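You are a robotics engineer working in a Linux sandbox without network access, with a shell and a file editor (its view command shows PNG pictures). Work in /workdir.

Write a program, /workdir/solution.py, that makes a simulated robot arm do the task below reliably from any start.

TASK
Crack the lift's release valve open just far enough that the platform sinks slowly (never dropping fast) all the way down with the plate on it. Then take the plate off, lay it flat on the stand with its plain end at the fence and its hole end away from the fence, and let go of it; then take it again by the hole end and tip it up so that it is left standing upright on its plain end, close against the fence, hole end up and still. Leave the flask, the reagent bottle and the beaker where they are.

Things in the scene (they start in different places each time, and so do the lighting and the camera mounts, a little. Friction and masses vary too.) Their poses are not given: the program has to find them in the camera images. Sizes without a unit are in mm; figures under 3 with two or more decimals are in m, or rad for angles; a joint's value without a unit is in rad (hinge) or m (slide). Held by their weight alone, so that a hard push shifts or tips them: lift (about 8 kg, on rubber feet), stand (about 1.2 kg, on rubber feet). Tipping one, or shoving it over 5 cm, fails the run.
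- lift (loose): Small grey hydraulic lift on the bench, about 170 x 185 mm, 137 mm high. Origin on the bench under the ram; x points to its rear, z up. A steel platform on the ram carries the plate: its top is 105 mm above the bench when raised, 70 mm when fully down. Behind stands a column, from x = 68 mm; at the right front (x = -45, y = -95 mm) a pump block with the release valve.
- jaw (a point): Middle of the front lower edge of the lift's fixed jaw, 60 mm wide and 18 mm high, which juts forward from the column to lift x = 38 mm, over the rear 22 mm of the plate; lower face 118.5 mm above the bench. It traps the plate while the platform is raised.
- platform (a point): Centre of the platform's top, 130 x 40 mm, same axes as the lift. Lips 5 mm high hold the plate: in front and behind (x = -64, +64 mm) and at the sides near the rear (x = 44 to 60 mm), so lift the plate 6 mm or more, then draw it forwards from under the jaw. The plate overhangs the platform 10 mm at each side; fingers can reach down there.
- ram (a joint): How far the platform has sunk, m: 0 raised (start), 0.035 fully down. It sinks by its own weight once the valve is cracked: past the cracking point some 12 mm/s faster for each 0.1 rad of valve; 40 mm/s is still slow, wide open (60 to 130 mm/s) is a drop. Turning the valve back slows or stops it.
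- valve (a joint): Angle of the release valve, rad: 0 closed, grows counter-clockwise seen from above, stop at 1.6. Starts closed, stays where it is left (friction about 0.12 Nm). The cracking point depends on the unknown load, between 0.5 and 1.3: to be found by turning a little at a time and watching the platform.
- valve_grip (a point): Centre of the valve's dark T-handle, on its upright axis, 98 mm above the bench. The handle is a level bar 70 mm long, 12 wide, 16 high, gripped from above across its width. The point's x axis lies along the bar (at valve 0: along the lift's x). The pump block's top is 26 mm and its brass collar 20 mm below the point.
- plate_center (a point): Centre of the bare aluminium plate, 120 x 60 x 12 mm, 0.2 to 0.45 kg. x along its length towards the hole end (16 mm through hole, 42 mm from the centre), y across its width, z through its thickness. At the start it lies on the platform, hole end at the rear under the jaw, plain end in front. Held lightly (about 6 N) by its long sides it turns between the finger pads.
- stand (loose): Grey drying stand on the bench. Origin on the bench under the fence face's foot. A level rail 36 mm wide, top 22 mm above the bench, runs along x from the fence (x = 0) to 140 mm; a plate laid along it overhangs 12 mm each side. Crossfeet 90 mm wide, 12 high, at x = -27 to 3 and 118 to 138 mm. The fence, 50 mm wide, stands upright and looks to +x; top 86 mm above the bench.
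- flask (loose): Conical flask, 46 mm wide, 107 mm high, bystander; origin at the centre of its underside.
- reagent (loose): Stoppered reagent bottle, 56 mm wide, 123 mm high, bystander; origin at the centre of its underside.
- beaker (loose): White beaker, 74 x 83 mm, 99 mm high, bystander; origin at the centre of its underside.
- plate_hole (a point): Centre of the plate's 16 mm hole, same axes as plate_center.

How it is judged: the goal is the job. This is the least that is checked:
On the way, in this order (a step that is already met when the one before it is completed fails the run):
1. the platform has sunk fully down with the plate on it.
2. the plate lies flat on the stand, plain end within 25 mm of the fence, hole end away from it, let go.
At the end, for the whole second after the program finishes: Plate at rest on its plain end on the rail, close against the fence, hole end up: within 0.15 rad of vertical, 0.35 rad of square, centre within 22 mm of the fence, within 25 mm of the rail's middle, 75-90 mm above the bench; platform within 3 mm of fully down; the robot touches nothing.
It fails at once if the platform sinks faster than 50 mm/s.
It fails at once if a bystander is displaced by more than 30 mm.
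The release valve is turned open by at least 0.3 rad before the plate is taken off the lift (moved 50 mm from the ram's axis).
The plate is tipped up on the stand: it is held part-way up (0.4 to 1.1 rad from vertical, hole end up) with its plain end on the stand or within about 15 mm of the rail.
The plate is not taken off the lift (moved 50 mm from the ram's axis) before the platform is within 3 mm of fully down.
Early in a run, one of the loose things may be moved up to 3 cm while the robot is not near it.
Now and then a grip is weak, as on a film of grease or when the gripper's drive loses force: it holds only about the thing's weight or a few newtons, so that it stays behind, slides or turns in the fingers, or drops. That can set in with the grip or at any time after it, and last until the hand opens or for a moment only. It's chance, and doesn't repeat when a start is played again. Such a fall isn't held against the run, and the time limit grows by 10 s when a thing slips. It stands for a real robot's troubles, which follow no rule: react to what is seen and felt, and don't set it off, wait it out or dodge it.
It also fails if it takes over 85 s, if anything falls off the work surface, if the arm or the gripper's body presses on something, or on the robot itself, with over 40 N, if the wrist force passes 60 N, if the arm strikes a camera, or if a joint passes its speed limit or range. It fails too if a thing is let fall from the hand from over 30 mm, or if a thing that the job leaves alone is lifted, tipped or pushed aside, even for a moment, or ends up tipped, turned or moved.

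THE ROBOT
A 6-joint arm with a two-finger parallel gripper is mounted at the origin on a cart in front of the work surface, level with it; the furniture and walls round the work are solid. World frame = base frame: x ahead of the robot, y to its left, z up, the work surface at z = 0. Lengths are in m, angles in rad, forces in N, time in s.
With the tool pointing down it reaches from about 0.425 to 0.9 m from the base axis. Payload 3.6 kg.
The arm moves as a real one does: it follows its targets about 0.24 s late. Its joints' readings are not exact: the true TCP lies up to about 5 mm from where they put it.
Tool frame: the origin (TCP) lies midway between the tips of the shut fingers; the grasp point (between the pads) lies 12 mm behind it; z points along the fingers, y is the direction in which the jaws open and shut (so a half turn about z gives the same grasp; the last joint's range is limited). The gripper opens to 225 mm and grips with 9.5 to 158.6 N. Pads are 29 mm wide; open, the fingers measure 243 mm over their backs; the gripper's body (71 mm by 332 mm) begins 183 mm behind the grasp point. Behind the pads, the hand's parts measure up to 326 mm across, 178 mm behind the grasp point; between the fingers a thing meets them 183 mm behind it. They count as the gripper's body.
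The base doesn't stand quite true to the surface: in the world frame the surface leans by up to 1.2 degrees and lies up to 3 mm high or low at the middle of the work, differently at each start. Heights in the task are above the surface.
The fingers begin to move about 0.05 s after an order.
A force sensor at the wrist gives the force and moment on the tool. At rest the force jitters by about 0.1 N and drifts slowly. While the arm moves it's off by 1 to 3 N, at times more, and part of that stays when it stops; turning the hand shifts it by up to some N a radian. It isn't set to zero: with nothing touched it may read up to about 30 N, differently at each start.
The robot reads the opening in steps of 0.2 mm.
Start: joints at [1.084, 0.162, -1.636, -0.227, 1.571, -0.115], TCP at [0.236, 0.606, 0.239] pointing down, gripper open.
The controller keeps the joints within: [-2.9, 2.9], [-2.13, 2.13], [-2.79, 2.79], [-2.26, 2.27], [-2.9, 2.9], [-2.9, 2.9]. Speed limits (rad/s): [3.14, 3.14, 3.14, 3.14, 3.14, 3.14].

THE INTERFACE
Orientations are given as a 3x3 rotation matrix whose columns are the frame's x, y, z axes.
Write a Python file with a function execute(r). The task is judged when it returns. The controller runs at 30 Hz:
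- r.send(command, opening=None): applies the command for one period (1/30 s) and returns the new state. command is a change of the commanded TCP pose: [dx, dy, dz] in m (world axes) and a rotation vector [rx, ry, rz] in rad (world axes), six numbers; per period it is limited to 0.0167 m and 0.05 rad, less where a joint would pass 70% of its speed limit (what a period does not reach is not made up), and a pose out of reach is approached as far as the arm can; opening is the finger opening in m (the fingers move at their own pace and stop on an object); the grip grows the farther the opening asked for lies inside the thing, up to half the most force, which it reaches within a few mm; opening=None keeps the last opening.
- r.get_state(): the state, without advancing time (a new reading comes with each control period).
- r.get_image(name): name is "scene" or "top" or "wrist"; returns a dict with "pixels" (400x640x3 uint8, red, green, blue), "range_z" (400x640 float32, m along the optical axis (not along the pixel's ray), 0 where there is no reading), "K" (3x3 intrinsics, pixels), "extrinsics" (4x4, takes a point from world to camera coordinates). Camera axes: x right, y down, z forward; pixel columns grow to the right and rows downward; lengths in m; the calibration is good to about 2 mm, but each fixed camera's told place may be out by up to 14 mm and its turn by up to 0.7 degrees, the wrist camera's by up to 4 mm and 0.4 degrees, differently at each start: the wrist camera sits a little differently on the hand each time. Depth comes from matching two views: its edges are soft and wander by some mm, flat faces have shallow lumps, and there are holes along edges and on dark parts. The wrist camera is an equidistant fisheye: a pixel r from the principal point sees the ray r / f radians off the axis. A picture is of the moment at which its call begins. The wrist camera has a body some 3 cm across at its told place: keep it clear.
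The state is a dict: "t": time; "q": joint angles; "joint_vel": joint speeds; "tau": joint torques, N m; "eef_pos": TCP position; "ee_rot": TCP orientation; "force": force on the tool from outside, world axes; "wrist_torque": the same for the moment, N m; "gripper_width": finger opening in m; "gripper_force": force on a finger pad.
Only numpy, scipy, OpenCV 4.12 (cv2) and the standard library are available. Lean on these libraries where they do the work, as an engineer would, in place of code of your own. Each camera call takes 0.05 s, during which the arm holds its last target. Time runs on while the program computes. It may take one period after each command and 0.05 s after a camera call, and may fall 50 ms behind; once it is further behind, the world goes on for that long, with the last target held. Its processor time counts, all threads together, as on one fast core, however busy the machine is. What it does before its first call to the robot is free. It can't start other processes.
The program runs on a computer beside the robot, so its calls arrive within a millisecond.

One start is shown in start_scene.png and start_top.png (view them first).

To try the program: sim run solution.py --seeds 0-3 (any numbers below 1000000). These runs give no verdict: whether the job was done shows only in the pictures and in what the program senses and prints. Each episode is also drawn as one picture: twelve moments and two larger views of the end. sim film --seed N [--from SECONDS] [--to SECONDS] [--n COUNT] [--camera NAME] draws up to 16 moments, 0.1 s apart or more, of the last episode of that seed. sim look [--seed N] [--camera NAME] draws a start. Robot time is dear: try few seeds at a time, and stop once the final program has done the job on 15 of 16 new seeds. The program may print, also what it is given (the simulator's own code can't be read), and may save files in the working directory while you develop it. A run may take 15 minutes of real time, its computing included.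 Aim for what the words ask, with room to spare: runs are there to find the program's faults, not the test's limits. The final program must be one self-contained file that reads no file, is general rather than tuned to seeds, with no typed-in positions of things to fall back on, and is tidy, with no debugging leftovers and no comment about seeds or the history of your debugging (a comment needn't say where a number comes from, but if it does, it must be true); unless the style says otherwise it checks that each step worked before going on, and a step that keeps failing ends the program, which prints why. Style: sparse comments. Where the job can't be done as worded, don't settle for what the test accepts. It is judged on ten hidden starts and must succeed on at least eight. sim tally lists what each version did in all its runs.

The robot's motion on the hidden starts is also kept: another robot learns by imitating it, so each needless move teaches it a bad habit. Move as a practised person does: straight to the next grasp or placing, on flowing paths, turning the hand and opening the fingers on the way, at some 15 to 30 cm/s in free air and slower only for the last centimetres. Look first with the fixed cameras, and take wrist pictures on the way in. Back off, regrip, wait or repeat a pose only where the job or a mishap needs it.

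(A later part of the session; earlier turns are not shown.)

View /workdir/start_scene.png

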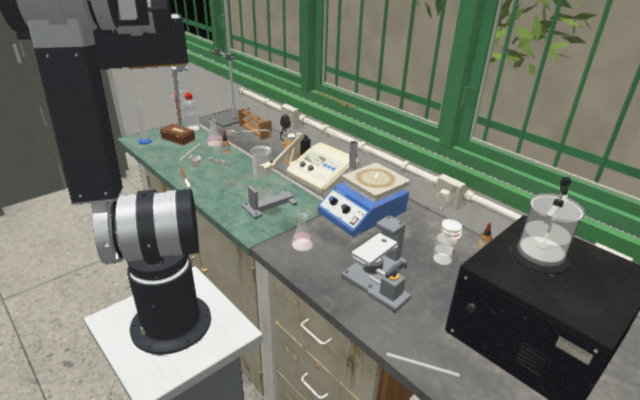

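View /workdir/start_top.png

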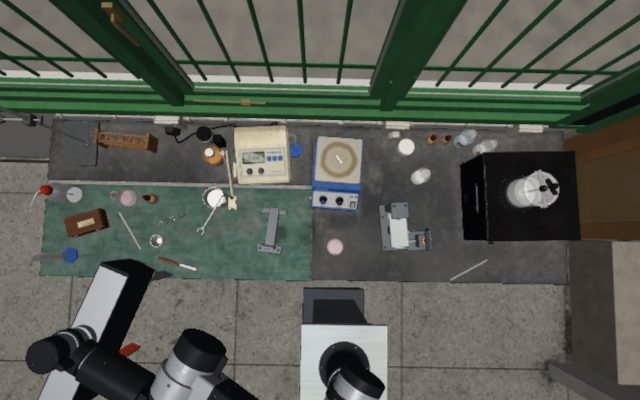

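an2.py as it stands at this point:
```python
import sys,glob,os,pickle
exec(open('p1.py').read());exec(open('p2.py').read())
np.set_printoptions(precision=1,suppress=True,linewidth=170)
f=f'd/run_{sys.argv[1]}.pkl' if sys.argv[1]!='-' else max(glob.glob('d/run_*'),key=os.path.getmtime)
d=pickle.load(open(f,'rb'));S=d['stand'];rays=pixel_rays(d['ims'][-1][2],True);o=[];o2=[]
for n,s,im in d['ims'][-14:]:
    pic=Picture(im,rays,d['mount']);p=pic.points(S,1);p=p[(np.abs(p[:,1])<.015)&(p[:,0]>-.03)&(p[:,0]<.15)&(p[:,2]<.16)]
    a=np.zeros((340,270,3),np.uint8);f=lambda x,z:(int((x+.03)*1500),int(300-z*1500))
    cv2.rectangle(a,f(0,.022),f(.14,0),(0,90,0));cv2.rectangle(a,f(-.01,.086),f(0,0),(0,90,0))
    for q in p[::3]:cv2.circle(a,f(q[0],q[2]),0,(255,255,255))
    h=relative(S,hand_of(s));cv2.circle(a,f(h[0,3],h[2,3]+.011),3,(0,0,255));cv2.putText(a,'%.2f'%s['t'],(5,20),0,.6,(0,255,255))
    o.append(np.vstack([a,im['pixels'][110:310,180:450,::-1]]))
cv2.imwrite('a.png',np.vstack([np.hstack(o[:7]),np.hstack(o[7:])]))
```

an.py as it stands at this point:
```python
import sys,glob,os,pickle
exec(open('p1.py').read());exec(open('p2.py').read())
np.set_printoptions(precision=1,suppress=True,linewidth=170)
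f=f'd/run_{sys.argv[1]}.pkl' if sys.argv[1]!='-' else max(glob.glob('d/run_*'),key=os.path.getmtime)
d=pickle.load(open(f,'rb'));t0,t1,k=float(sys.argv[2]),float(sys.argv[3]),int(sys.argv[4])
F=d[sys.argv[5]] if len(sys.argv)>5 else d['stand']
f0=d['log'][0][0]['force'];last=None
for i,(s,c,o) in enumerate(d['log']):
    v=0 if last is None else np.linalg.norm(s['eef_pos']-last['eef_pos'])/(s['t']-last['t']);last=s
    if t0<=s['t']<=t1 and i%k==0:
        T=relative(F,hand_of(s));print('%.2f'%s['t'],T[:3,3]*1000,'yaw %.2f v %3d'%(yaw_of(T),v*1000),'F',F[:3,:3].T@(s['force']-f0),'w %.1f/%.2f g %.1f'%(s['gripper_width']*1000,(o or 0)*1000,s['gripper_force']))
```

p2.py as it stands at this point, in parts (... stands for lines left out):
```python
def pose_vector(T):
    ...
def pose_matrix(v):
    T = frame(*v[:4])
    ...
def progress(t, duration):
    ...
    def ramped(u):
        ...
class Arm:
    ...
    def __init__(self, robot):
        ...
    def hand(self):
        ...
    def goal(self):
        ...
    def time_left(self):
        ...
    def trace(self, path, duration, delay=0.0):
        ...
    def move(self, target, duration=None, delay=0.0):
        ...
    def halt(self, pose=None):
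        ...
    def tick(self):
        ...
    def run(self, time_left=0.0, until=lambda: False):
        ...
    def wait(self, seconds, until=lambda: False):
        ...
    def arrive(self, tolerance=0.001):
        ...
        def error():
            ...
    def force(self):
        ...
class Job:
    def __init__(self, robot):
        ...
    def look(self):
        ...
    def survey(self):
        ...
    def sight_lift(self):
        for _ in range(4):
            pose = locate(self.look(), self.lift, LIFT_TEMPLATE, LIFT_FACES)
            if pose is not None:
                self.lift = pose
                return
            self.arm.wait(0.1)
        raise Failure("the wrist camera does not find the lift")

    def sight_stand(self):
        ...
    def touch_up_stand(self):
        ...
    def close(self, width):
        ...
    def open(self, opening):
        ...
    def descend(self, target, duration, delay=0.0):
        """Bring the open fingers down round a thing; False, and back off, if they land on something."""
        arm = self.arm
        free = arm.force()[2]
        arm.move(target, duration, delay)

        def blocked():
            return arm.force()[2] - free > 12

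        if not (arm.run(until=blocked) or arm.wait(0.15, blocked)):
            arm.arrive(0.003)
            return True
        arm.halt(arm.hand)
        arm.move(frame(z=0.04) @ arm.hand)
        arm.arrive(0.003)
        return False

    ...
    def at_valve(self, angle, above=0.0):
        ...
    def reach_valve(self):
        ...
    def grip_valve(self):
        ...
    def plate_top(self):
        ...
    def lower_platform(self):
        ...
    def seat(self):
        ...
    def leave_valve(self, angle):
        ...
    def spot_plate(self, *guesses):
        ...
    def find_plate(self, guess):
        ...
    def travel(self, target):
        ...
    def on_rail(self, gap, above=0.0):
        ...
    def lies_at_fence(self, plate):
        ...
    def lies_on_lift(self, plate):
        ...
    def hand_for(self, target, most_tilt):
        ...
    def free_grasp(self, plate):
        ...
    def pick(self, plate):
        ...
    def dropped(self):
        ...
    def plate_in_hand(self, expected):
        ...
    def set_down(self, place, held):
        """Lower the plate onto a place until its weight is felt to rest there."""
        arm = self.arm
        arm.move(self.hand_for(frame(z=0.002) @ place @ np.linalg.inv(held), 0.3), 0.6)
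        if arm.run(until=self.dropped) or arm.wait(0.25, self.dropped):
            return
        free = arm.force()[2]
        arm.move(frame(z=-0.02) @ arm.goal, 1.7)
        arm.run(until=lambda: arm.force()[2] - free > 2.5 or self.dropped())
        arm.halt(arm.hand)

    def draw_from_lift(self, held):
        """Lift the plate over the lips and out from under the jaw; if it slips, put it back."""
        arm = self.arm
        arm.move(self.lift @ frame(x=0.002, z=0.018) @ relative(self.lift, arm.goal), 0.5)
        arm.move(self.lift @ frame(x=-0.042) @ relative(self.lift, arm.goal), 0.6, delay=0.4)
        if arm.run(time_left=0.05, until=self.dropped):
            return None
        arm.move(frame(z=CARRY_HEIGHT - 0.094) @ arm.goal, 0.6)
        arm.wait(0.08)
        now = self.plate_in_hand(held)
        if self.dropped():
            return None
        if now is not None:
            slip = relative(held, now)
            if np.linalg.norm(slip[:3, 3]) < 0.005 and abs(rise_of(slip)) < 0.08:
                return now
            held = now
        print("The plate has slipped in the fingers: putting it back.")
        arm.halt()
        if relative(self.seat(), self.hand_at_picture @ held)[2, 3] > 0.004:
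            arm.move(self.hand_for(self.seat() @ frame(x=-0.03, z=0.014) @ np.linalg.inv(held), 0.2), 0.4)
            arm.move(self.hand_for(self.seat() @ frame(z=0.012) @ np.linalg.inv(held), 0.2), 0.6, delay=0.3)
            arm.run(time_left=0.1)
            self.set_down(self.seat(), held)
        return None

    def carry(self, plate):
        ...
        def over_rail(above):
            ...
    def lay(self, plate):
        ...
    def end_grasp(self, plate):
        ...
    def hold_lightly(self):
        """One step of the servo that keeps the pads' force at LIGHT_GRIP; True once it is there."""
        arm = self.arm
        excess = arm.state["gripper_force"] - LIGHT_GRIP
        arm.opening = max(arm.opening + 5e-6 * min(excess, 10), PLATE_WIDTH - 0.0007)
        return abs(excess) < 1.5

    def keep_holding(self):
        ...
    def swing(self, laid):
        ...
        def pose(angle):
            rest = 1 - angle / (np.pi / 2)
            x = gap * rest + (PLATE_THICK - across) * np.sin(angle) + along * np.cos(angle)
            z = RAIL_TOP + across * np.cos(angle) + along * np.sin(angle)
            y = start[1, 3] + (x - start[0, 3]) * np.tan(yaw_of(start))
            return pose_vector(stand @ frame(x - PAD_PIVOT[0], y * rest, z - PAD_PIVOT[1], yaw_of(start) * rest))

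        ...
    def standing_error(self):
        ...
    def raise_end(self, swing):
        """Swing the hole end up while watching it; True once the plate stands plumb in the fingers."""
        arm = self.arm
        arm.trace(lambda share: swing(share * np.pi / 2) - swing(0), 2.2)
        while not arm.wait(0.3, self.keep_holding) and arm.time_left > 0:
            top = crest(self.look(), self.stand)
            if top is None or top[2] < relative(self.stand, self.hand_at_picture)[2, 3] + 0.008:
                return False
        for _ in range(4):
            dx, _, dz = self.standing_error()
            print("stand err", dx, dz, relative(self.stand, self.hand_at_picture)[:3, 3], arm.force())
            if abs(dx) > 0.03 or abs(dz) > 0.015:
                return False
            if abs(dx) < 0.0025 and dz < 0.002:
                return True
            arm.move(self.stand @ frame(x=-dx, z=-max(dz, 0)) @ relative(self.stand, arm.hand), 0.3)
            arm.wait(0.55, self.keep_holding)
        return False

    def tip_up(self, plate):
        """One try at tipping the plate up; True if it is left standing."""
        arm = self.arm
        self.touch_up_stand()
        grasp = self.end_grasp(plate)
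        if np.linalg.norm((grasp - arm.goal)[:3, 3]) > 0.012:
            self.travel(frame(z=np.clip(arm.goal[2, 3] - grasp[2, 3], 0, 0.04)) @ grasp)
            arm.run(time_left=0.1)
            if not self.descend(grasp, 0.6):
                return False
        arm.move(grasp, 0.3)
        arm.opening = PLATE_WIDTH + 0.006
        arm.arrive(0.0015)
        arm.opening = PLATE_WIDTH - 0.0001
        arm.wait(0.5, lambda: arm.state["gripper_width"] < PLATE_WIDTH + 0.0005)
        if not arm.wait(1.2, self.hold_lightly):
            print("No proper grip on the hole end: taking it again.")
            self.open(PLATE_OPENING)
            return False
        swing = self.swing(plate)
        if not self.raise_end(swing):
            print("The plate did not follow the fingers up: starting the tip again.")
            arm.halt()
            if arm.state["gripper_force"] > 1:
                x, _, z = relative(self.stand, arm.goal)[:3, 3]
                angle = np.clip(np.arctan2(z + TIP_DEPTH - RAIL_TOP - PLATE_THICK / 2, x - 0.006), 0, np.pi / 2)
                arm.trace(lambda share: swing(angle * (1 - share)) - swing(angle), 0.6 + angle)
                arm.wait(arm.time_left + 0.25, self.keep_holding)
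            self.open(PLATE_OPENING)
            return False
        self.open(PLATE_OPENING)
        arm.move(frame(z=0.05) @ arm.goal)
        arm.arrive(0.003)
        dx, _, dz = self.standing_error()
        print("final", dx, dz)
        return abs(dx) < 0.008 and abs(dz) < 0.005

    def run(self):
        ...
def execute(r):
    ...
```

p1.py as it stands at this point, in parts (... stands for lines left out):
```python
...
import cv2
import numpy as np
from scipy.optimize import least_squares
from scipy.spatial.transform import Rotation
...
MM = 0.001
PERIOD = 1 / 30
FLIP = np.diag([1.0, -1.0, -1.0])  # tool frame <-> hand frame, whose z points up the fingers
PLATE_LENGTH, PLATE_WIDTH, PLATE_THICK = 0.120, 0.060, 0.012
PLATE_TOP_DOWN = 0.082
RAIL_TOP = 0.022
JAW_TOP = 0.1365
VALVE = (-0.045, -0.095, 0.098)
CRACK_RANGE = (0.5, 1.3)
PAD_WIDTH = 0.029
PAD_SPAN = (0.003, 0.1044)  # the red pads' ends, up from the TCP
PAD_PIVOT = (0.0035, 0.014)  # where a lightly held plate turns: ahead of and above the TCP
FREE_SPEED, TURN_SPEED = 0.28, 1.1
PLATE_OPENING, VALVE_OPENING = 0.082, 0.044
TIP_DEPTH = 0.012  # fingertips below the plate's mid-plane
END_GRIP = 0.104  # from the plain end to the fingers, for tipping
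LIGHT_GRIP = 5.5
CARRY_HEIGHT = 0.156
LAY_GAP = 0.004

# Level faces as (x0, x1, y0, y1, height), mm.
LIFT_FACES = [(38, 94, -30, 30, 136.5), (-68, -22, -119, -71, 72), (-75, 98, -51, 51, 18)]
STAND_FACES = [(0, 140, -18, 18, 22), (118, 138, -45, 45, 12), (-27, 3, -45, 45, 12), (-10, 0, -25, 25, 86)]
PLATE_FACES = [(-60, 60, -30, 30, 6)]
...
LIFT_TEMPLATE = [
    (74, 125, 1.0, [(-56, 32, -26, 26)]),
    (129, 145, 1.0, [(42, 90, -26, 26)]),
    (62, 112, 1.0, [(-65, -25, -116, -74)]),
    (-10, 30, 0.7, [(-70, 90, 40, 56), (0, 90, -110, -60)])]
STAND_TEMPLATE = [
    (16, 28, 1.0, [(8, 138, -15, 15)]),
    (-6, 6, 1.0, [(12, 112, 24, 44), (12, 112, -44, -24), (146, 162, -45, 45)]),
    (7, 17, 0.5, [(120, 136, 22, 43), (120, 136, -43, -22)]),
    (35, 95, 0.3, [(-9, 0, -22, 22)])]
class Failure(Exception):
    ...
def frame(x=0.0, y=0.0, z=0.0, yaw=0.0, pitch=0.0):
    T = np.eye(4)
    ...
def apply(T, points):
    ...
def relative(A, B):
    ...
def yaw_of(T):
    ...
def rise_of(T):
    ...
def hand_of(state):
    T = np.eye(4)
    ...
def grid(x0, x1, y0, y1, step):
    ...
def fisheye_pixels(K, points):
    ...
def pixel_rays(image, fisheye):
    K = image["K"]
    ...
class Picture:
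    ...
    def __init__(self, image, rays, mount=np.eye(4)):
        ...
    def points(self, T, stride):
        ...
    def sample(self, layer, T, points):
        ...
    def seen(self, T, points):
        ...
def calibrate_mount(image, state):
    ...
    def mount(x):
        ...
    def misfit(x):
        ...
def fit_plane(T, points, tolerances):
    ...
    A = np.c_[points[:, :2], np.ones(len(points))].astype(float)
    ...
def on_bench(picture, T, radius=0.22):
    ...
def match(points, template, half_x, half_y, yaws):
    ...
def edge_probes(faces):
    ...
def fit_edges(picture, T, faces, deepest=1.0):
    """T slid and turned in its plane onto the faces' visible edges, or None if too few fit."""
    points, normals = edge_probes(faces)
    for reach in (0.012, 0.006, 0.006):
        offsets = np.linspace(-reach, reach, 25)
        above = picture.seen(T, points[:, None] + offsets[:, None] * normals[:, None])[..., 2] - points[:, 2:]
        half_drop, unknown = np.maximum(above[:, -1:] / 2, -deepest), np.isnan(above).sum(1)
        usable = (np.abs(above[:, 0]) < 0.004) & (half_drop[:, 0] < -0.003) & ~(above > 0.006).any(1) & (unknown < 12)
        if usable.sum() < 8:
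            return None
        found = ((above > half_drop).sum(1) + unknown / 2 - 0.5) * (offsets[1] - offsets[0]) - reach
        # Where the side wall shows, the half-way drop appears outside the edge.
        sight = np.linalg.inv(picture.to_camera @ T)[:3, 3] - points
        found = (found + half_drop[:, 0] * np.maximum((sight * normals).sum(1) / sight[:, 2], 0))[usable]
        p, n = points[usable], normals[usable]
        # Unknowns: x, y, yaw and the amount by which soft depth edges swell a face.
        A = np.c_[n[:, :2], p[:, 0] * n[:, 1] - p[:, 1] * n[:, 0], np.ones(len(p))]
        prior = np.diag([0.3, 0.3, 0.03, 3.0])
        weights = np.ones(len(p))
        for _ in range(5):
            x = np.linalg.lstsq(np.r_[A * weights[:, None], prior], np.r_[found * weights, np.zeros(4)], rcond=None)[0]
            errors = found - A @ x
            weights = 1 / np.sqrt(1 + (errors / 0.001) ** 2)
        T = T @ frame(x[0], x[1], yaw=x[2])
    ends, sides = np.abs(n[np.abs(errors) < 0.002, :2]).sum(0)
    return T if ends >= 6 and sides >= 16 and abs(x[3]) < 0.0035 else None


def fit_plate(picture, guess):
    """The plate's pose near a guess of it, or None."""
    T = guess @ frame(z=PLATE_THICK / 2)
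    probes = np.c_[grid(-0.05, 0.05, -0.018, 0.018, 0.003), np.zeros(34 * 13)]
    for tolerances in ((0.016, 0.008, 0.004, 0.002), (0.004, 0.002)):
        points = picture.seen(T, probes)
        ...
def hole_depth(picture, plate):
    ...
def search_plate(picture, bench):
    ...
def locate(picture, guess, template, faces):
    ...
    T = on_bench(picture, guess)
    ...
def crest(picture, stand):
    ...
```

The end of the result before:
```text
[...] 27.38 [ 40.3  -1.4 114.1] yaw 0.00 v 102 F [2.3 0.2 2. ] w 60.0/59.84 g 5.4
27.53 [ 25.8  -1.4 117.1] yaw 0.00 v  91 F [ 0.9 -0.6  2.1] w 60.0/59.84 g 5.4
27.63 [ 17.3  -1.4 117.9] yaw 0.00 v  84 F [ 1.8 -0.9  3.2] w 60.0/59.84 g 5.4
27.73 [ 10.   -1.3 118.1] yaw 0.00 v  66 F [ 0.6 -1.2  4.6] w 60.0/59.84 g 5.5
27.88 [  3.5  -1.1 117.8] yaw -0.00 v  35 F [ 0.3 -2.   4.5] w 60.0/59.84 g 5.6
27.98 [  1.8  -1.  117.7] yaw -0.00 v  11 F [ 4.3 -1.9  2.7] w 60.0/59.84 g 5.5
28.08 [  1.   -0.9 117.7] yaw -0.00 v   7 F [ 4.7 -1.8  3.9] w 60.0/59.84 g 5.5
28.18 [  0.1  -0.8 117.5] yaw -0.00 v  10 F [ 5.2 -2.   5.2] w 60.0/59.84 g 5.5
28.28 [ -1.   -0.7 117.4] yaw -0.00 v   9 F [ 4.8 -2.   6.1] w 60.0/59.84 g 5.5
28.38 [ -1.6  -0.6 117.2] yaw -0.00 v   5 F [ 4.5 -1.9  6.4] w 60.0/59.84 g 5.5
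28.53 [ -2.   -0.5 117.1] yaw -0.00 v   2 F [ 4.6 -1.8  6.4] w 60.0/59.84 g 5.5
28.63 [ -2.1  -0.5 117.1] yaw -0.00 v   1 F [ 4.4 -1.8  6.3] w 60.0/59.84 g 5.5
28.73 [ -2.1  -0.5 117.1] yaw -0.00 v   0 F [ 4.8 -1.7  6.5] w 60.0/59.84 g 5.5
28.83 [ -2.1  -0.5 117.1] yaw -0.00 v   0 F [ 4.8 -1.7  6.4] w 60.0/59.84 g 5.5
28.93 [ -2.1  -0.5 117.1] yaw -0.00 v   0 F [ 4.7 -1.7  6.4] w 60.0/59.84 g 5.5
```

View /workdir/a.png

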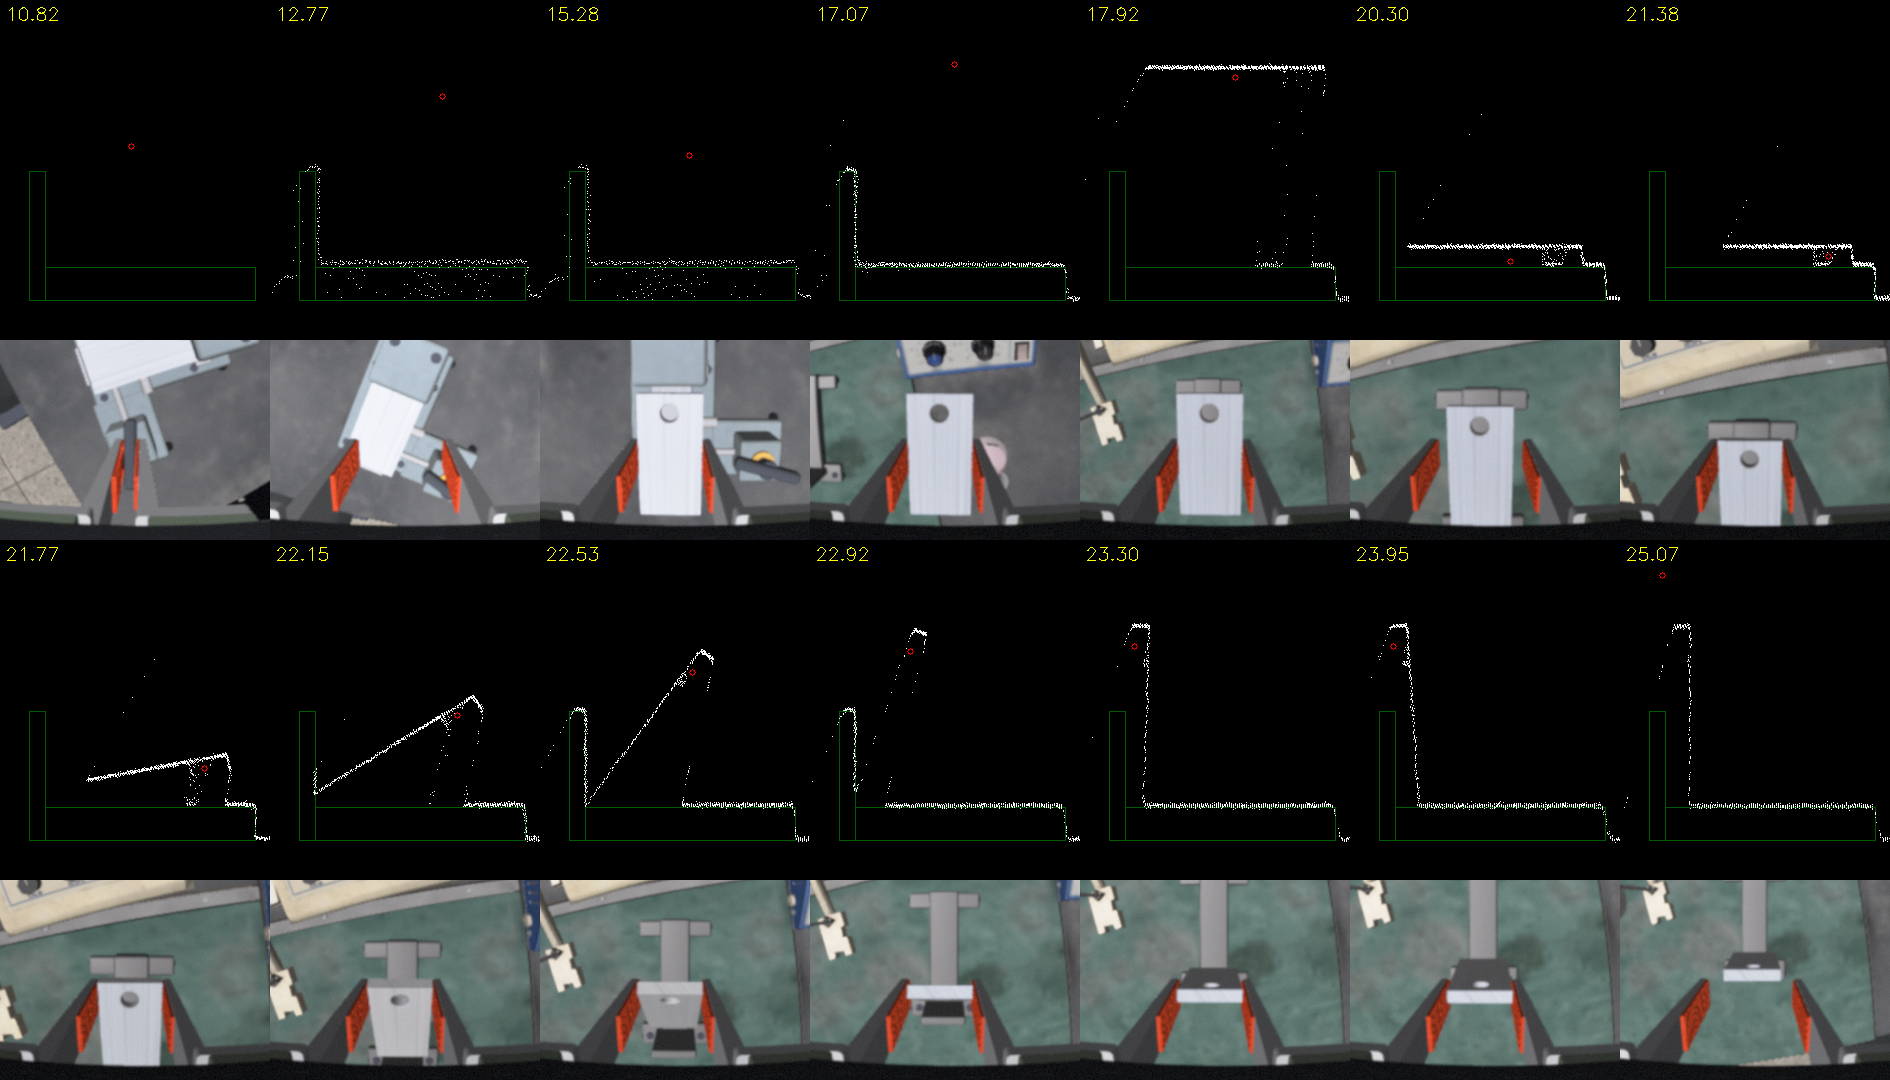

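```bash
cd /workdir; python3 an2.py 2414; python3 an.py 2414 10.4 18.2 2 lift | awk 'NR<52'; python3 an.py 2414 16.5 23 2 
```

View /workdir/a.png

```text
10.43 [-43.1 -88.2 126.4] yaw 1.23 v  66 F [-1.   0.3  1.7] w 44.0/44.00 g 0.0
10.50 [-42.  -84.3 126.5] yaw 1.17 v  62 F [-0.2 -0.3  1.1] w 44.5/82.00 g 0.0
10.57 [-41.  -79.7 125.6] yaw 1.10 v  77 F [-1.  -1.1 -0.6] w 50.4/82.00 g 0.0
10.63 [-38.4 -74.  125.3] yaw 1.02 v  98 F [ 0.6  0.2 -0.2] w 58.6/82.00 g 0.0
10.70 [-35.3 -67.8 125. ] yaw 0.93 v 103 F [-0.8 -0.9 -0.2] w 67.4/82.00 g 0.0
10.77 [-32.3 -61.5 124.6] yaw 0.84 v 105 F [ 2.   0.6 -1.2] w 76.4/82.00 g 0.0
10.83 [-29.2 -55.1 124.1] yaw 0.75 v 107 F [ 0.3  0.2 -1. ] w 80.6/82.00 g 0.0
10.90 [-26.1 -48.5 123.6] yaw 0.66 v 108 F [-1.2 -0.2  0.1] w 81.7/82.00 g 0.0
10.97 [-23.  -42.  123.1] yaw 0.57 v 109 F [0.4 0.6 1.1] w 82.0/82.00 g 0.0
11.03 [-19.9 -35.4 122.6] yaw 0.48 v 109 F [0.3 0.8 2.3] w 82.0/82.00 g 0.0
11.10 [-16.8 -28.8 122.1] yaw 0.39 v 110 F [ 0.8  0.5 -0.5] w 82.0/82.00 g 0.0
11.22 [-11.4 -17.5 121.2] yaw 0.23 v 101 F [ 1.6  0.2 -1.2] w 82.0/82.00 g 0.0
11.28 [ -9.  -12.2 120.7] yaw 0.16 v  84 F [-0.2  1.8 -1.6] w 82.0/82.00 g 0.0
11.35 [ -7.   -8.  120.3] yaw 0.10 v  64 F [ 1.6  0.8 -0.3] w 82.0/82.00 g 0.0
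11.42 [ -5.7  -5.2 119.8] yaw 0.06 v  43 F [0.9 0.8 0.5] w 82.0/82.00 g 0.0
11.48 [ -4.8  -3.4 118.5] yaw 0.04 v  33 F [-0.3  0.2  0. ] w 82.0/82.00 g 0.0
11.55 [ -2.8  -1.6 117.3] yaw 0.02 v  52 F [-0.2 -0.8 -0.1] w 82.0/82.00 g 0.0
11.62 [  0.9   0.9 116.1] yaw 0.01 v  70 F [2.3 1.7 4. ] w 82.0/82.00 g 0.0
11.68 [  2.4   1.6 111. ] yaw 0.01 v  91 F [ 1.7 -0.6  2.3] w 82.0/82.00 g 0.0
11.75 [  2.5   1.6 103.6] yaw 0.00 v 115 F [ 0.1 -0.7 -0.8] w 82.0/82.00 g 0.0
11.82 [ 2.4  1.4 95.6] yaw -0.00 v 119 F [-0.2 -0.6  0.4] w 82.0/82.00 g 0.0
11.88 [ 2.3  1.1 88. ] yaw -0.00 v 111 F [ 1.  -1.2 -0.3] w 82.0/82.00 g 0.0
11.95 [ 2.2  0.9 81.5] yaw -0.00 v  93 F [ 0.6 -0.4 -1.2] w 82.0/82.00 g 0.0
12.02 [ 2.   0.7 76.4] yaw -0.01 v  70 F [ 0.9 -0.5 -0.5] w 82.0/82.00 g 0.0
12.08 [ 1.6  0.4 72.7] yaw -0.01 v  52 F [ 0.9  0.5 -1.5] w 82.0/82.00 g 0.0
12.15 [ 1.1  0.  70.1] yaw -0.01 v  35 F [ 0.7 -0.3 -0. ] w 82.0/82.00 g 0.0
12.22 [ 0.7 -0.2 68.5] yaw -0.01 v  22 F [ 1.3 -0.1  0.1] w 82.0/82.00 g 0.0
12.28 [ 0.4 -0.4 67.5] yaw -0.01 v  13 F [ 0.9 -0.3 -0.5] w 82.0/54.00 g 0.0
12.35 [ 0.2 -0.5 66.9] yaw -0.01 v   8 F [ 0.3  0.1 -0.1] w 79.0/54.00 g 0.0
12.42 [ 0.  -0.6 66.5] yaw -0.01 v   5 F [ 0.6 -0.   0.1] w 71.6/54.00 g 0.0
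12.48 [-0.1 -0.7 66.3] yaw -0.01 v   4 F [ 0.6  0.1 -0.2] w 62.9/54.00 g 0.0
12.55 [-0.1 -0.6 66.2] yaw -0.01 v   2 F [ 0.7 -0.8  0.7] w 59.5/54.00 g 79.3
12.62 [-0.1 -0.5 66.2] yaw -0.01 v   1 F [ 0.8 -1.2  1.6] w 59.5/54.00 g 79.3
12.68 [-0.1 -0.5 66.2] yaw -0.01 v   0 F [ 1.  -1.2  1.3] w 59.5/54.00 g 79.3
12.75 [-0.1 -0.5 66.2] yaw -0.01 v   0 F [ 1.  -1.1  1.4] w 59.5/54.00 g 79.3
12.82 [-0.2 -0.5 66.2] yaw -0.01 v   2 F [3.7 1.4 8.7] w 59.5/54.00 g 79.3
12.88 [-1.8 -1.4 66.2] yaw -0.01 v  34 F [2.  0.4 1.9] w 59.5/54.00 g 79.3
12.95 [-2.4 -1.9 68.1] yaw -0.01 v  41 F [13.9 -1.1 -5.8] w 59.5/54.00 g 79.3
13.02 [-2.6 -1.8 70.9] yaw -0.01 v  41 F [ 7.1 -0.9 -2.6] w 59.5/54.00 g 79.3
13.08 [-3.7 -2.3 72.6] yaw -0.01 v  30 F [ 0.6 -0.5 -3.8] w 59.5/54.00 g 79.3
13.15 [-3.9 -2.3 75. ] yaw -0.01 v  40 F [ 0.4  0.7 -3.8] w 59.5/54.00 g 79.3
13.22 [-4.1 -2.2 77.8] yaw -0.01 v  42 F [ 0.4 -1.2 -5.2] w 59.5/54.00 g 79.3
13.28 [-4.5 -0.7 81.8] yaw -0.01 v  73 F [ 2.5  0.4 -3.7] w 59.5/54.00 g 79.3
13.35 [-7.2  0.8 85.2] yaw -0.01 v  74 F [ 2.8  1.1 -0.5] w 59.5/54.00 g 79.3
13.42 [-14.2   0.9  85.8] yaw -0.01 v 114 F [ 1.2 -0.4 -1.9] w 59.5/54.00 g 79.3
13.48 [-22.2   0.6  85.3] yaw -0.01 v 118 F [-0.3 -0.5 -2.3] w 59.5/54.00 g 79.3
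13.55 [-28.9   0.5  84.9] yaw -0.01 v  92 F [-1.1 -0.5 -1.7] w 59.5/54.00 g 79.3
13.67 [-35.9   0.1  84.7] yaw -0.01 v  53 F [-0.5 -0.6 -3.4] w 59.5/54.00 g 79.3
13.73 [-38.   -0.1  85.2] yaw -0.01 v  30 F [ 0.8 -0.9 -5.1] w 59.5/54.00 g 79.3
13.80 [-41.2  -1.4  86.4] yaw -0.01 v  69 F [ 0.5 -0.5 -4.3] w 59.5/54.00 g 79.3
13.87 [-44.6  -2.9  90. ] yaw -0.01 v  85 F [-1.3 -1.6 -6.4] w 59.5/54.00 g 79.3
16.50 [77.7 -0.9 87.7] yaw -0.00 v 223 F [ 1.2  0.4 -3.2] w 59.5/54.00 g 79.3
16.57 [77.5 -1.1 74. ] yaw -0.00 v 198 F [ 1.6  0.4 -6.2] w 59.5/54.00 g 79.3
16.63 [77.2 -1.3 62.5] yaw -0.00 v 162 F [ 0.3 -0.7 -4.5] w 59.5/54.00 g 79.3
16.70 [76.8 -1.3 53.4] yaw -0.00 v 128 F [ 1.3 -0.6 -4.1] w 59.5/54.00 g 79.3
16.77 [76.  -1.2 46.3] yaw -0.00 v 101 F [ 0.2 -0.5 -2.7] w 59.5/54.00 g 79.3
16.83 [74.8 -1.  40.5] yaw -0.00 v  85 F [ 0.8 -0.9 -3.1] w 59.5/54.00 g 79.3
16.90 [73.1 -0.6 35.5] yaw -0.00 v  79 F [ 1.6 -0.4 -2.9] w 59.5/54.00 g 79.3
16.97 [70.6 -0.1 30.7] yaw -0.00 v  80 F [ 1.7  0.6 -2.6] w 59.5/54.00 g 79.3
17.03 [68.2  0.2 26.7] yaw -0.00 v  66 F [ 0.5  0.2 -2.7] w 59.5/54.00 g 79.3
17.10 [66.3  0.3 23.9] yaw 0.00 v  44 F [ 0.9 -0.1 -3.3] w 59.5/54.00 g 79.3
17.17 [65.1  0.4 22.1] yaw 0.00 v  27 F [ 1.5 -0.1 -3. ] w 59.5/54.00 g 79.3
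17.23 [64.4  0.4 21.1] yaw -0.00 v  16 F [ 1.1  0.  -2.9] w 59.5/54.00 g 79.3
17.30 [64.   0.5 20.5] yaw -0.00 v   9 F [ 1.  -0.2 -2.4] w 59.5/54.00 g 79.3
17.37 [63.7  0.5 20.1] yaw -0.00 v   6 F [ 0.6 -0.1 -2.5] w 59.5/54.00 g 79.3
17.43 [63.5  0.5 19.9] yaw -0.00 v   3 F [ 0.8 -0.1 -2.7] w 59.5/54.00 g 79.3
17.50 [63.4  0.5 19.7] yaw -0.00 v   3 F [ 0.8 -0.1 -2.7] w 59.5/54.00 g 79.3
17.57 [63.3  0.5 19.5] yaw -0.00 v   3 F [ 0.7 -0.3 -2.9] w 59.5/54.00 g 79.3
17.63 [63.2  0.5 19.2] yaw -0.00 v   4 F [ 0.6 -0.2 -2.8] w 59.5/54.00 g 79.3
17.70 [63.2  0.5 18.8] yaw -0.00 v   6 F [ 0.6 -0.3 -3.1] w 59.5/54.00 g 79.3
17.77 [63.4  0.4 18.5] yaw 0.00 v   7 F [-1.   0.6  3.4] w 59.5/54.00 g 79.3
17.83 [63.9  0.3 18.2] yaw 0.00 v   9 F [1.6 1.6 1.5] w 60.1/82.00 g 0.1
17.90 [63.5  0.4 17.1] yaw 0.00 v  19 F [ 0.9 -0.9 -0.9] w 66.0/82.00 g 0.0
17.97 [63.2  0.4 16.2] yaw 0.00 v  12 F [ 0.6 -0.6 -0.9] w 74.2/82.00 g 0.0
18.03 [63.1  0.5 15.8] yaw 0.00 v   5 F [ 1.   0.  -0.1] w 80.0/82.00 g 0.0
18.10 [63.1  0.5 15.5] yaw 0.00 v   3 F [ 1.  -0.2 -0.4] w 81.5/82.00 g 0.0
18.17 [63.1  0.5 15.4] yaw 0.00 v   1 F [ 0.8 -0.5 -0.2] w 81.8/82.00 g 0.0
18.23 [63.   0.5 15.2] yaw 0.00 v   4 F [ 0.6 -0.5  0.1] w 82.0/82.00 g 0.0
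18.30 [62.7  0.5 14.5] yaw -0.00 v  15 F [ 0.4 -0.2  0.3] w 82.0/82.00 g 0.0
18.37 [62.9  0.5 13.3] yaw -0.00 v  21 F [-2.8  0.7 -2.1] w 82.0/82.00 g 0.0
18.43 [67.3 -0.7 14. ] yaw 0.00 v  77 F [-0.  -1.4  0.3] w 82.0/82.00 g 0.0
18.50 [73.1 -1.6 14.7] yaw 0.00 v  92 F [ 1.  -1.6 -0.3] w 82.0/82.00 g 0.0
18.62 [85.6 -1.4 15.7] yaw 0.00 v 109 F [1.  0.  0.6] w 82.0/82.00 g 0.0
18.68 [92.  -1.1 16.2] yaw 0.00 v  91 F [ 0.9  0.1 -0.4] w 81.5/66.00 g 0.0
18.75 [97.4 -0.7 16.5] yaw 0.00 v  78 F [ 2.2 -0.2 -0.4] w 75.6/66.00 g 0.0
18.82 [101.5  -0.2  16.8] yaw 0.00 v  56 F [ 1.8  0.2 -0.4] w 68.8/66.00 g 0.0
18.88 [104.2   0.2  17.2] yaw 0.00 v  36 F [ 0.9 -0.   0.1] w 66.7/66.00 g 0.0
18.95 [105.8   0.5  17.6] yaw 0.00 v  21 F [ 1.2  0.2 -0.3] w 66.2/66.00 g 0.0
19.02 [106.8   0.7  18.1] yaw 0.00 v  14 F [ 0.8  0.3 -0.2] w 66.0/66.00 g 0.0
19.08 [107.3   1.   18.4] yaw 0.01 v   9 F [ 0.8 -0.1 -0.2] w 65.6/59.90 g 0.0
19.15 [107.6   1.1  18.5] yaw 0.01 v   4 F [ 0.6 -0.2 -0.5] w 61.5/59.90 g 0.4
19.22 [107.8   1.1  18.6] yaw 0.01 v   1 F [ 0.7 -0.5 -0.5] w 60.3/59.90 g 0.2
19.28 [107.8   1.1  18.6] yaw 0.01 v   0 F [ 0.3 -0.5 -0.6] w 60.0/59.87 g 3.2
19.35 [107.8   1.1  18.6] yaw 0.01 v   0 F [ 0.3 -0.5 -0.5] w 60.0/59.86 g 5.6
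19.42 [107.8   1.1  18.6] yaw 0.01 v   0 F [ 0.2 -0.6 -0.5] w 60.0/59.86 g 5.9
19.48 [107.8   1.2  18.7] yaw 0.01 v   0 F [ 0.5 -0.5 -0.9] w 60.0/59.86 g 5.8
19.55 [107.8   1.2  18.6] yaw 0.01 v   0 F [ 1.  -0.5 -1. ] w 60.0/59.87 g 5.7
19.62 [107.7   1.2  18.6] yaw 0.01 v   1 F [ 1.4 -0.   0.8] w 60.0/59.87 g 5.6
19.73 [106.7   1.4  18.7] yaw 0.01 v  21 F [ 1.3 -0.  -2.4] w 60.0/59.87 g 5.5
19.80 [105.5   1.8  20.2] yaw 0.01 v  38 F [ 1.   0.4 -4.5] w 60.0/59.87 g 4.4
19.87 [105.4   1.9  24.8] yaw 0.01 v  77 F [ 0.4  0.2 -2.8] w 60.0/59.86 g 4.7
19.93 [105.6   2.   30.9] yaw 0.01 v  95 F [ 2.1 -0.8 -3. ] w 60.0/59.85 g 5.1
20.00 [105.3   2.2  37.5] yaw 0.01 v  99 F [ 1.3 -0.8 -2.1] w 60.0/59.85 g 5.3
20.12 [103.5   2.9  48.7] yaw 0.01 v  92 F [ 0.4 -0.2 -1.3] w 60.0/59.85 g 5.4
20.18 [101.7   2.8  54.4] yaw 0.00 v  91 F [ 1.4 -0.4 -3.3] w 60.0/59.84 g 5.4
20.25 [99.2  2.4 60.4] yaw 0.00 v 100 F [ 1.3  0.2 -2.8] w 60.0/59.84 g 5.5
20.32 [96.6  1.8 66.6] yaw 0.00 v 102 F [ 0.8 -0.1 -3.2] w 60.0/59.84 g 5.5
20.38 [94.2  1.1 73.1] yaw 0.00 v 104 F [ 1.6 -0.  -2.8] w 60.0/59.84 g 5.5
20.50 [90.6 -0.2 84.5] yaw 0.00 v  99 F [ 1.2  0.2 -1.6] w 60.0/59.84 g 5.5
20.57 [87.5 -0.7 89.5] yaw 0.00 v  91 F [ 2.4 -0.1 -1. ] w 60.0/59.84 g 5.5
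20.63 [82.  -0.6 93.4] yaw 0.00 v 102 F [ 1.1  0.1 -3.2] w 60.0/59.84 g 5.5
20.70 [76.2 -0.5 97. ] yaw 0.00 v 102 F [ 1.6 -1.8 -3.7] w 60.0/59.84 g 5.5
20.77 [ 70.3  -0.4 100.5] yaw 0.00 v 101 F [ 1.4 -0.7 -4. ] w 60.0/59.84 g 5.4
20.88 [ 60.3  -0.4 105.9] yaw 0.00 v  91 F [ 1.  -1.2 -2. ] w 60.0/59.84 g 5.4
20.95 [ 54.8  -0.4 108.4] yaw 0.00 v  94 F [ 2.4 -0.6 -1.9] w 60.0/59.84 g 5.4
21.02 [ 48.6  -0.4 110.8] yaw 0.00 v 101 F [ 1.3 -0.3 -1.3] w 60.0/59.84 g 5.4
21.08 [ 42.1  -0.4 113.1] yaw 0.00 v 101 F [ 1.9 -0.5 -1.6] w 60.0/59.84 g 5.4
21.15 [ 35.7  -0.4 115. ] yaw 0.00 v  99 F [ 2.4 -1.  -0.9] w 60.0/59.84 g 5.4
21.27 [ 24.7  -0.5 117.2] yaw 0.00 v  89 F [ 1.   0.6 -0.6] w 60.0/59.84 g 5.4
21.33 [ 19.2  -0.5 117.8] yaw 0.00 v  84 F [ 2.8  1.2 -0.6] w 60.0/59.84 g 5.4
21.40 [ 13.9  -0.5 118.2] yaw 0.00 v  78 F [ 1.9  0.7 -1.2] w 60.0/59.84 g 5.5
21.47 [  9.4  -0.5 118.3] yaw 0.00 v  63 F [ 1.3 -0.5 -2.3] w 60.0/59.84 g 5.5
21.53 [  6.   -0.5 118.3] yaw 0.00 v  46 F [ 0.5 -0.3 -2.8] w 60.0/59.83 g 5.5
21.65 [  2.8  -0.6 118.4] yaw 0.00 v  18 F [ 2.4 -0.2 -1.8] w 60.0/82.00 g 5.5
21.72 [  1.9  -0.8 118.4] yaw 0.00 v  13 F [ 0.6 -0.7 -0.2] w 62.9/82.00 g 0.0
21.78 [  1.3  -0.9 118.3] yaw 0.00 v   7 F [ 0.8 -0.2  0. ] w 70.4/82.00 g 0.0
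21.85 [  1.   -0.9 118.3] yaw -0.00 v   4 F [ 1.1 -0.  -0.4] w 78.3/82.00 g 0.0
21.92 [  0.9  -0.9 118.3] yaw -0.00 v   1 F [ 0.9 -0.  -0.6] w 81.1/82.00 g 0.0
21.98 [  0.7  -0.8 118.5] yaw -0.00 v   7 F [ 1.6 -0.4 -0.5] w 81.8/82.00 g 0.0
22.05 [ -0.9  -0.3 118.5] yaw -0.00 v  31 F [ 2.  -0.6  0.1] w 82.0/82.00 g 0.0
22.12 [ -3.7   0.6 119.3] yaw -0.00 v  47 F [-0.2  1.1 -4.6] w 82.0/82.00 g 0.0
22.18 [ -4.1   0.8 124.5] yaw -0.00 v  96 F [ 1.5  0.2 -1.4] w 82.0/82.00 g 0.0
22.25 [ -3.5   0.7 132.5] yaw -0.00 v 124 F [1.1 0.1 0.5] w 82.0/82.00 g 0.0
22.32 [ -3.1   0.8 141.1] yaw -0.00 v 128 F [ 1.1  0.3 -0.2] w 82.0/82.00 g 0.0
22.38 [ -2.8   0.9 149. ] yaw -0.00 v 113 F [0.7 0.9 1.5] w 82.0/82.00 g 0.0
22.45 [ -2.7   0.9 155.2] yaw -0.00 v  85 F [-0.1 -0.   0.6] w 82.0/82.00 g 0.0
22.52 [ -2.2   0.9 159.7] yaw -0.00 v  63 F [ 0.7 -1.1  0.2] w 82.0/82.00 g 0.0
22.58 [ -1.6   0.8 162.9] yaw -0.00 v  43 F [ 0.8 -0.6  0.6] w 82.0/82.00 g 0.0
22.65 [ -1.1   0.6 164.8] yaw -0.00 v  26 F [1.  0.1 0.6] w 82.0/82.00 g 0.0
22.77 [ -0.6   0.5 166.6] yaw -0.00 v  14 F [ 1.   0.1 -0. ] w 82.0/82.00 g 0.0
```

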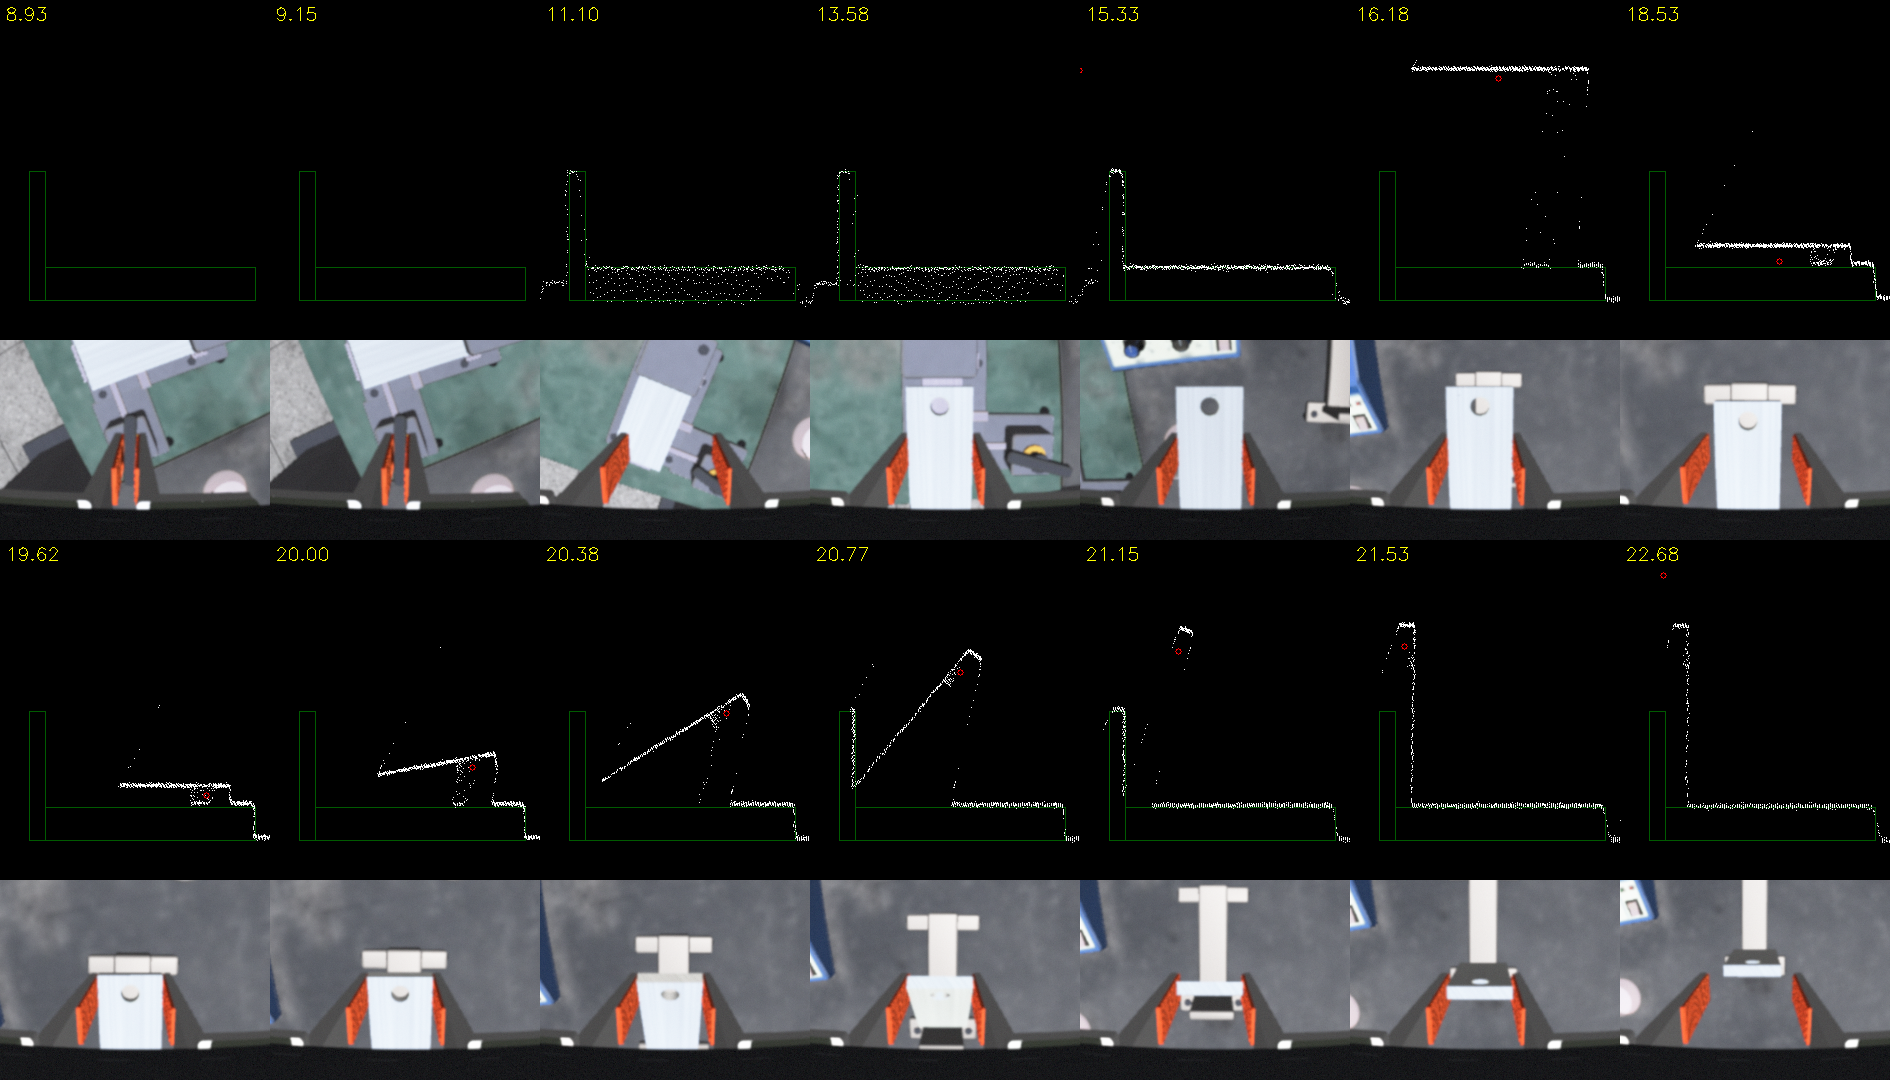

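```bash
cd /workdir; python3 - <<'E'
s=open('p2.py').read()
s=s.replace('''        arm.opening = max(arm.opening + 5e-6 * min(excess, 10), PLATE_WIDTH - 0.0007)
        return abs(excess) < 1.5
''','''        arm.opening = PLATE_WIDTH - np.clip(PLATE_WIDTH - arm.opening - 5e-6 * min(excess, 10), *LIGHT_SQUEEZE)
        return -2 < excess < 6
''')
s=s.replace("        arm.opening = PLATE_WIDTH - 0.0001\n","        arm.opening = PLATE_WIDTH - LIGHT_SQUEEZE[0]\n")
s=s.replace("keeps the pads' force at LIGHT_GRIP; True once it is there.","keeps the pads' force at LIGHT_GRIP; True once it is near that.")
s=s.replace("x = gap * rest + (PLATE_THICK - across) * np.sin","x = gap * rest + (PLATE_THICK - across + LEAN) * np.sin")
a=s.index("        for _ in range(4):\n            dx, _, dz = self.standing_error()");b=s.index("    def tip_up(")
s=s[:a]+'''        for _ in range(5):
            error = self.standing_error()
            if not (np.abs(error) < (0.03, 0.02, 0.015)).all():
                return False
            to_go = self.stand[:3, :3].T @ (arm.goal - self.hand_at_picture)[:3, 3]
            dx, _, dz = error + to_go
            print("stand err", error, to_go, relative(self.stand, self.hand_at_picture)[:3, 3], arm.force())
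            if not -0.003 < dx < LEAN + 0.0025 or dz > 0.003:
                arm.move(self.stand @ frame(x=LEAN - dx, z=-max(dz, 0)) @ relative(self.stand, arm.goal), 0.3)
            elif -0.004 < error[0] < LEAN + 0.003:
                return True
            arm.wait(arm.time_left + 0.15, self.keep_holding)
        return False

'''+s[b:]
s=s.replace('''                arm.wait(arm.time_left + 0.25, self.keep_holding)
''','''                free = arm.force()[2]
                arm.wait(arm.time_left + 0.25, lambda: self.keep_holding() or arm.force()[2] - free > 8)
                arm.halt(arm.hand)
''')
s=s.replace("frame(x=0.002, z=0.018)","frame(x=0.005, z=0.018)").replace("frame(x=-0.042)","frame(x=-0.045)")
open('p2.py','w').write(s)
s=open('p1.py').read()
s=s.replace("LIGHT_GRIP = 5.5\n","LIGHT_GRIP = 6.5\nLIGHT_SQUEEZE = (0.00019, 0.0006)  # least and most opening asked for inside the plate\nLEAN = 0.002  # the upper end stops this short, which keeps the foot at the fence\n")
open('p1.py','w').write(s)
E
cat p1.py p2.py rec.py > dev.py; rm d/run_*; sim run dev.py --seeds 3-8 | grep -v -E "cracking|drawn"
```

```text
seed 3: ran (24.52 s)
  peaks (forces smoothed over 0.04 s; joint_speed as a share of its limit): {'wrist_N': 12.69, 'joint_speed': 0.49}
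  printed:
    plate 11.2 [-0.1508  0.5     0.0419  0.1202  0.0082  0.0017]
    plate 18.9 [ 0.0052  0.0001  0.0015  0.0067 -0.0029  0.0019]
    stand err [ 0.006  -0.      0.0007] [-0.0054  0.0001 -0.0008] [ 0.0082 -0.0009  0.1178] [ 5.4866 -1.2931  5.9015]
    stand err [-0.0002 -0.0005  0.0007] [-0.0004 -0.     -0.0006] [ 0.0029 -0.0006  0.1176] [ 9.5483 -2.2426  5.3925]
    final 0.002571287617087364 0.0006759213209152348
    The plate stands upright against the fence.
    tag 5019 t 23.2167
seed 4: ran (25.82 s)
  peaks (forces smoothed over 0.04 s; joint_speed as a share of its limit): {'wrist_N': 15.6, 'joint_speed': 0.5}
  printed:
    plate 12.8 [ 0.0473 -0.4654  0.0568 -0.0662 -0.0017 -0.0067]
    plate 20.1 [ 0.0054  0.0008  0.0012  0.0059 -0.0001 -0.0041]
    stand err [ 0.0072 -0.0001  0.0006] [-0.0057 -0.0003 -0.0008] [0.0094 0.0003 0.1183] [-12.1778   0.6866  -1.8082]
    stand err [ 0.0012 -0.0004  0.0005] [-0.0008 -0.0001 -0.0006] [ 0.0038 -0.      0.1182] [-11.5333   1.3039   0.6996]
    final 0.0010893126539885997 0.0005238847732544072
    The plate stands upright against the fence.
    tag 12522 t 24.5167
seed 5: ran (24.0 s)
  peaks (forces smoothed over 0.04 s; joint_speed as a share of its limit): {'wrist_N': 11.4, 'joint_speed': 0.48}
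  printed:
    plate 11.2 [-0.2233  0.4332  0.0507  0.111   0.0079  0.0049]
    plate 18.6 [ 0.0046  0.0006  0.0017  0.0069 -0.0004  0.0017]
    stand err [ 0.004  -0.0002  0.0023] [-0.0055 -0.0005 -0.0006] [ 0.0078 -0.0002  0.118 ] [  3.1774 -13.0718  -4.4474]
    final 0.0013925210162997245 0.0008924053907394536
    The plate stands upright against the fence.
    tag 2414 t 22.7
seed 6: ran (25.98 s)
  peaks (forces smoothed over 0.04 s; joint_speed as a share of its limit): {'wrist_N': 17.6, 'joint_speed': 0.5}
  printed:
    plate 12.9 [ 0.0104 -0.4863  0.0444  0.0503  0.0067  0.0014]
    plate 20.4 [ 0.0049  0.0007  0.0011 -0.0073 -0.0006 -0.0035]
    stand err [0.0073 0.     0.0013] [-0.0046  0.0002  0.0001] [0.0079 0.0005 0.1172] [-5.4396 13.6237 -0.1236]
    stand err [0.0029 0.0006 0.0011] [0.0007 0.0005 0.0005] [ 0.0033 -0.0006  0.1169] [-4.8534 13.3561  0.0071]
    final 0.0010467577315866946 0.0004895524978637822
    The plate stands upright against the fence.
    tag 5527 t 24.6833
seed 7: ran (24.32 s)
  peaks (forces smoothed over 0.04 s; joint_speed as a share of its limit): {'wrist_N': 18.46, 'joint_speed': 0.48}
  printed:
    plate 11.2 [-0.0735  0.4811  0.0484 -0.2192  0.0041  0.0152]
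    plate 18.7 [ 0.0052 -0.0001  0.0012  0.0042 -0.0012 -0.0004]
    stand err [ 0.007  -0.0002  0.0004] [-0.0059  0.0001 -0.001 ] [ 0.0084 -0.0002  0.1179] [  3.1156 -11.456    3.5892]
    stand err [0.001  0.0004 0.0004] [-0.001  -0.     -0.0008] [ 0.0039 -0.      0.1178] [  4.1366 -11.6854   6.0605]
    final 0.0008630916066467761 0.0004905210733413823
    The plate stands upright against the fence.
    tag 2974 t 23.0167
seed 8: ran (25.85 s)
  peaks (forces smoothed over 0.04 s; joint_speed as a share of its limit): {'wrist_N': 12.35, 'joint_speed': 0.5}
  printed:
    plate 12.8 [-0.0057 -0.4393  0.0399  0.2153  0.0064  0.0023]
    plate 20.2 [ 0.0058  0.001   0.001   0.0032 -0.0007 -0.0017]
    stand err [0.0077 0.0004 0.0003] [-0.0056 -0.0002 -0.0009] [0.009  0.0001 0.1182] [-0.7022  2.7106 15.5723]
    stand err [ 0.0031 -0.0001  0.0004] [-0.0003  0.0001 -0.0007] [ 0.0042 -0.0003  0.1179] [ 0.0674  3.2202 15.5865]
    final 0.0013048006743192671 0.0003523128032684453
    The plate stands upright against the fence.
    tag 227 t 24.55
6 run
```

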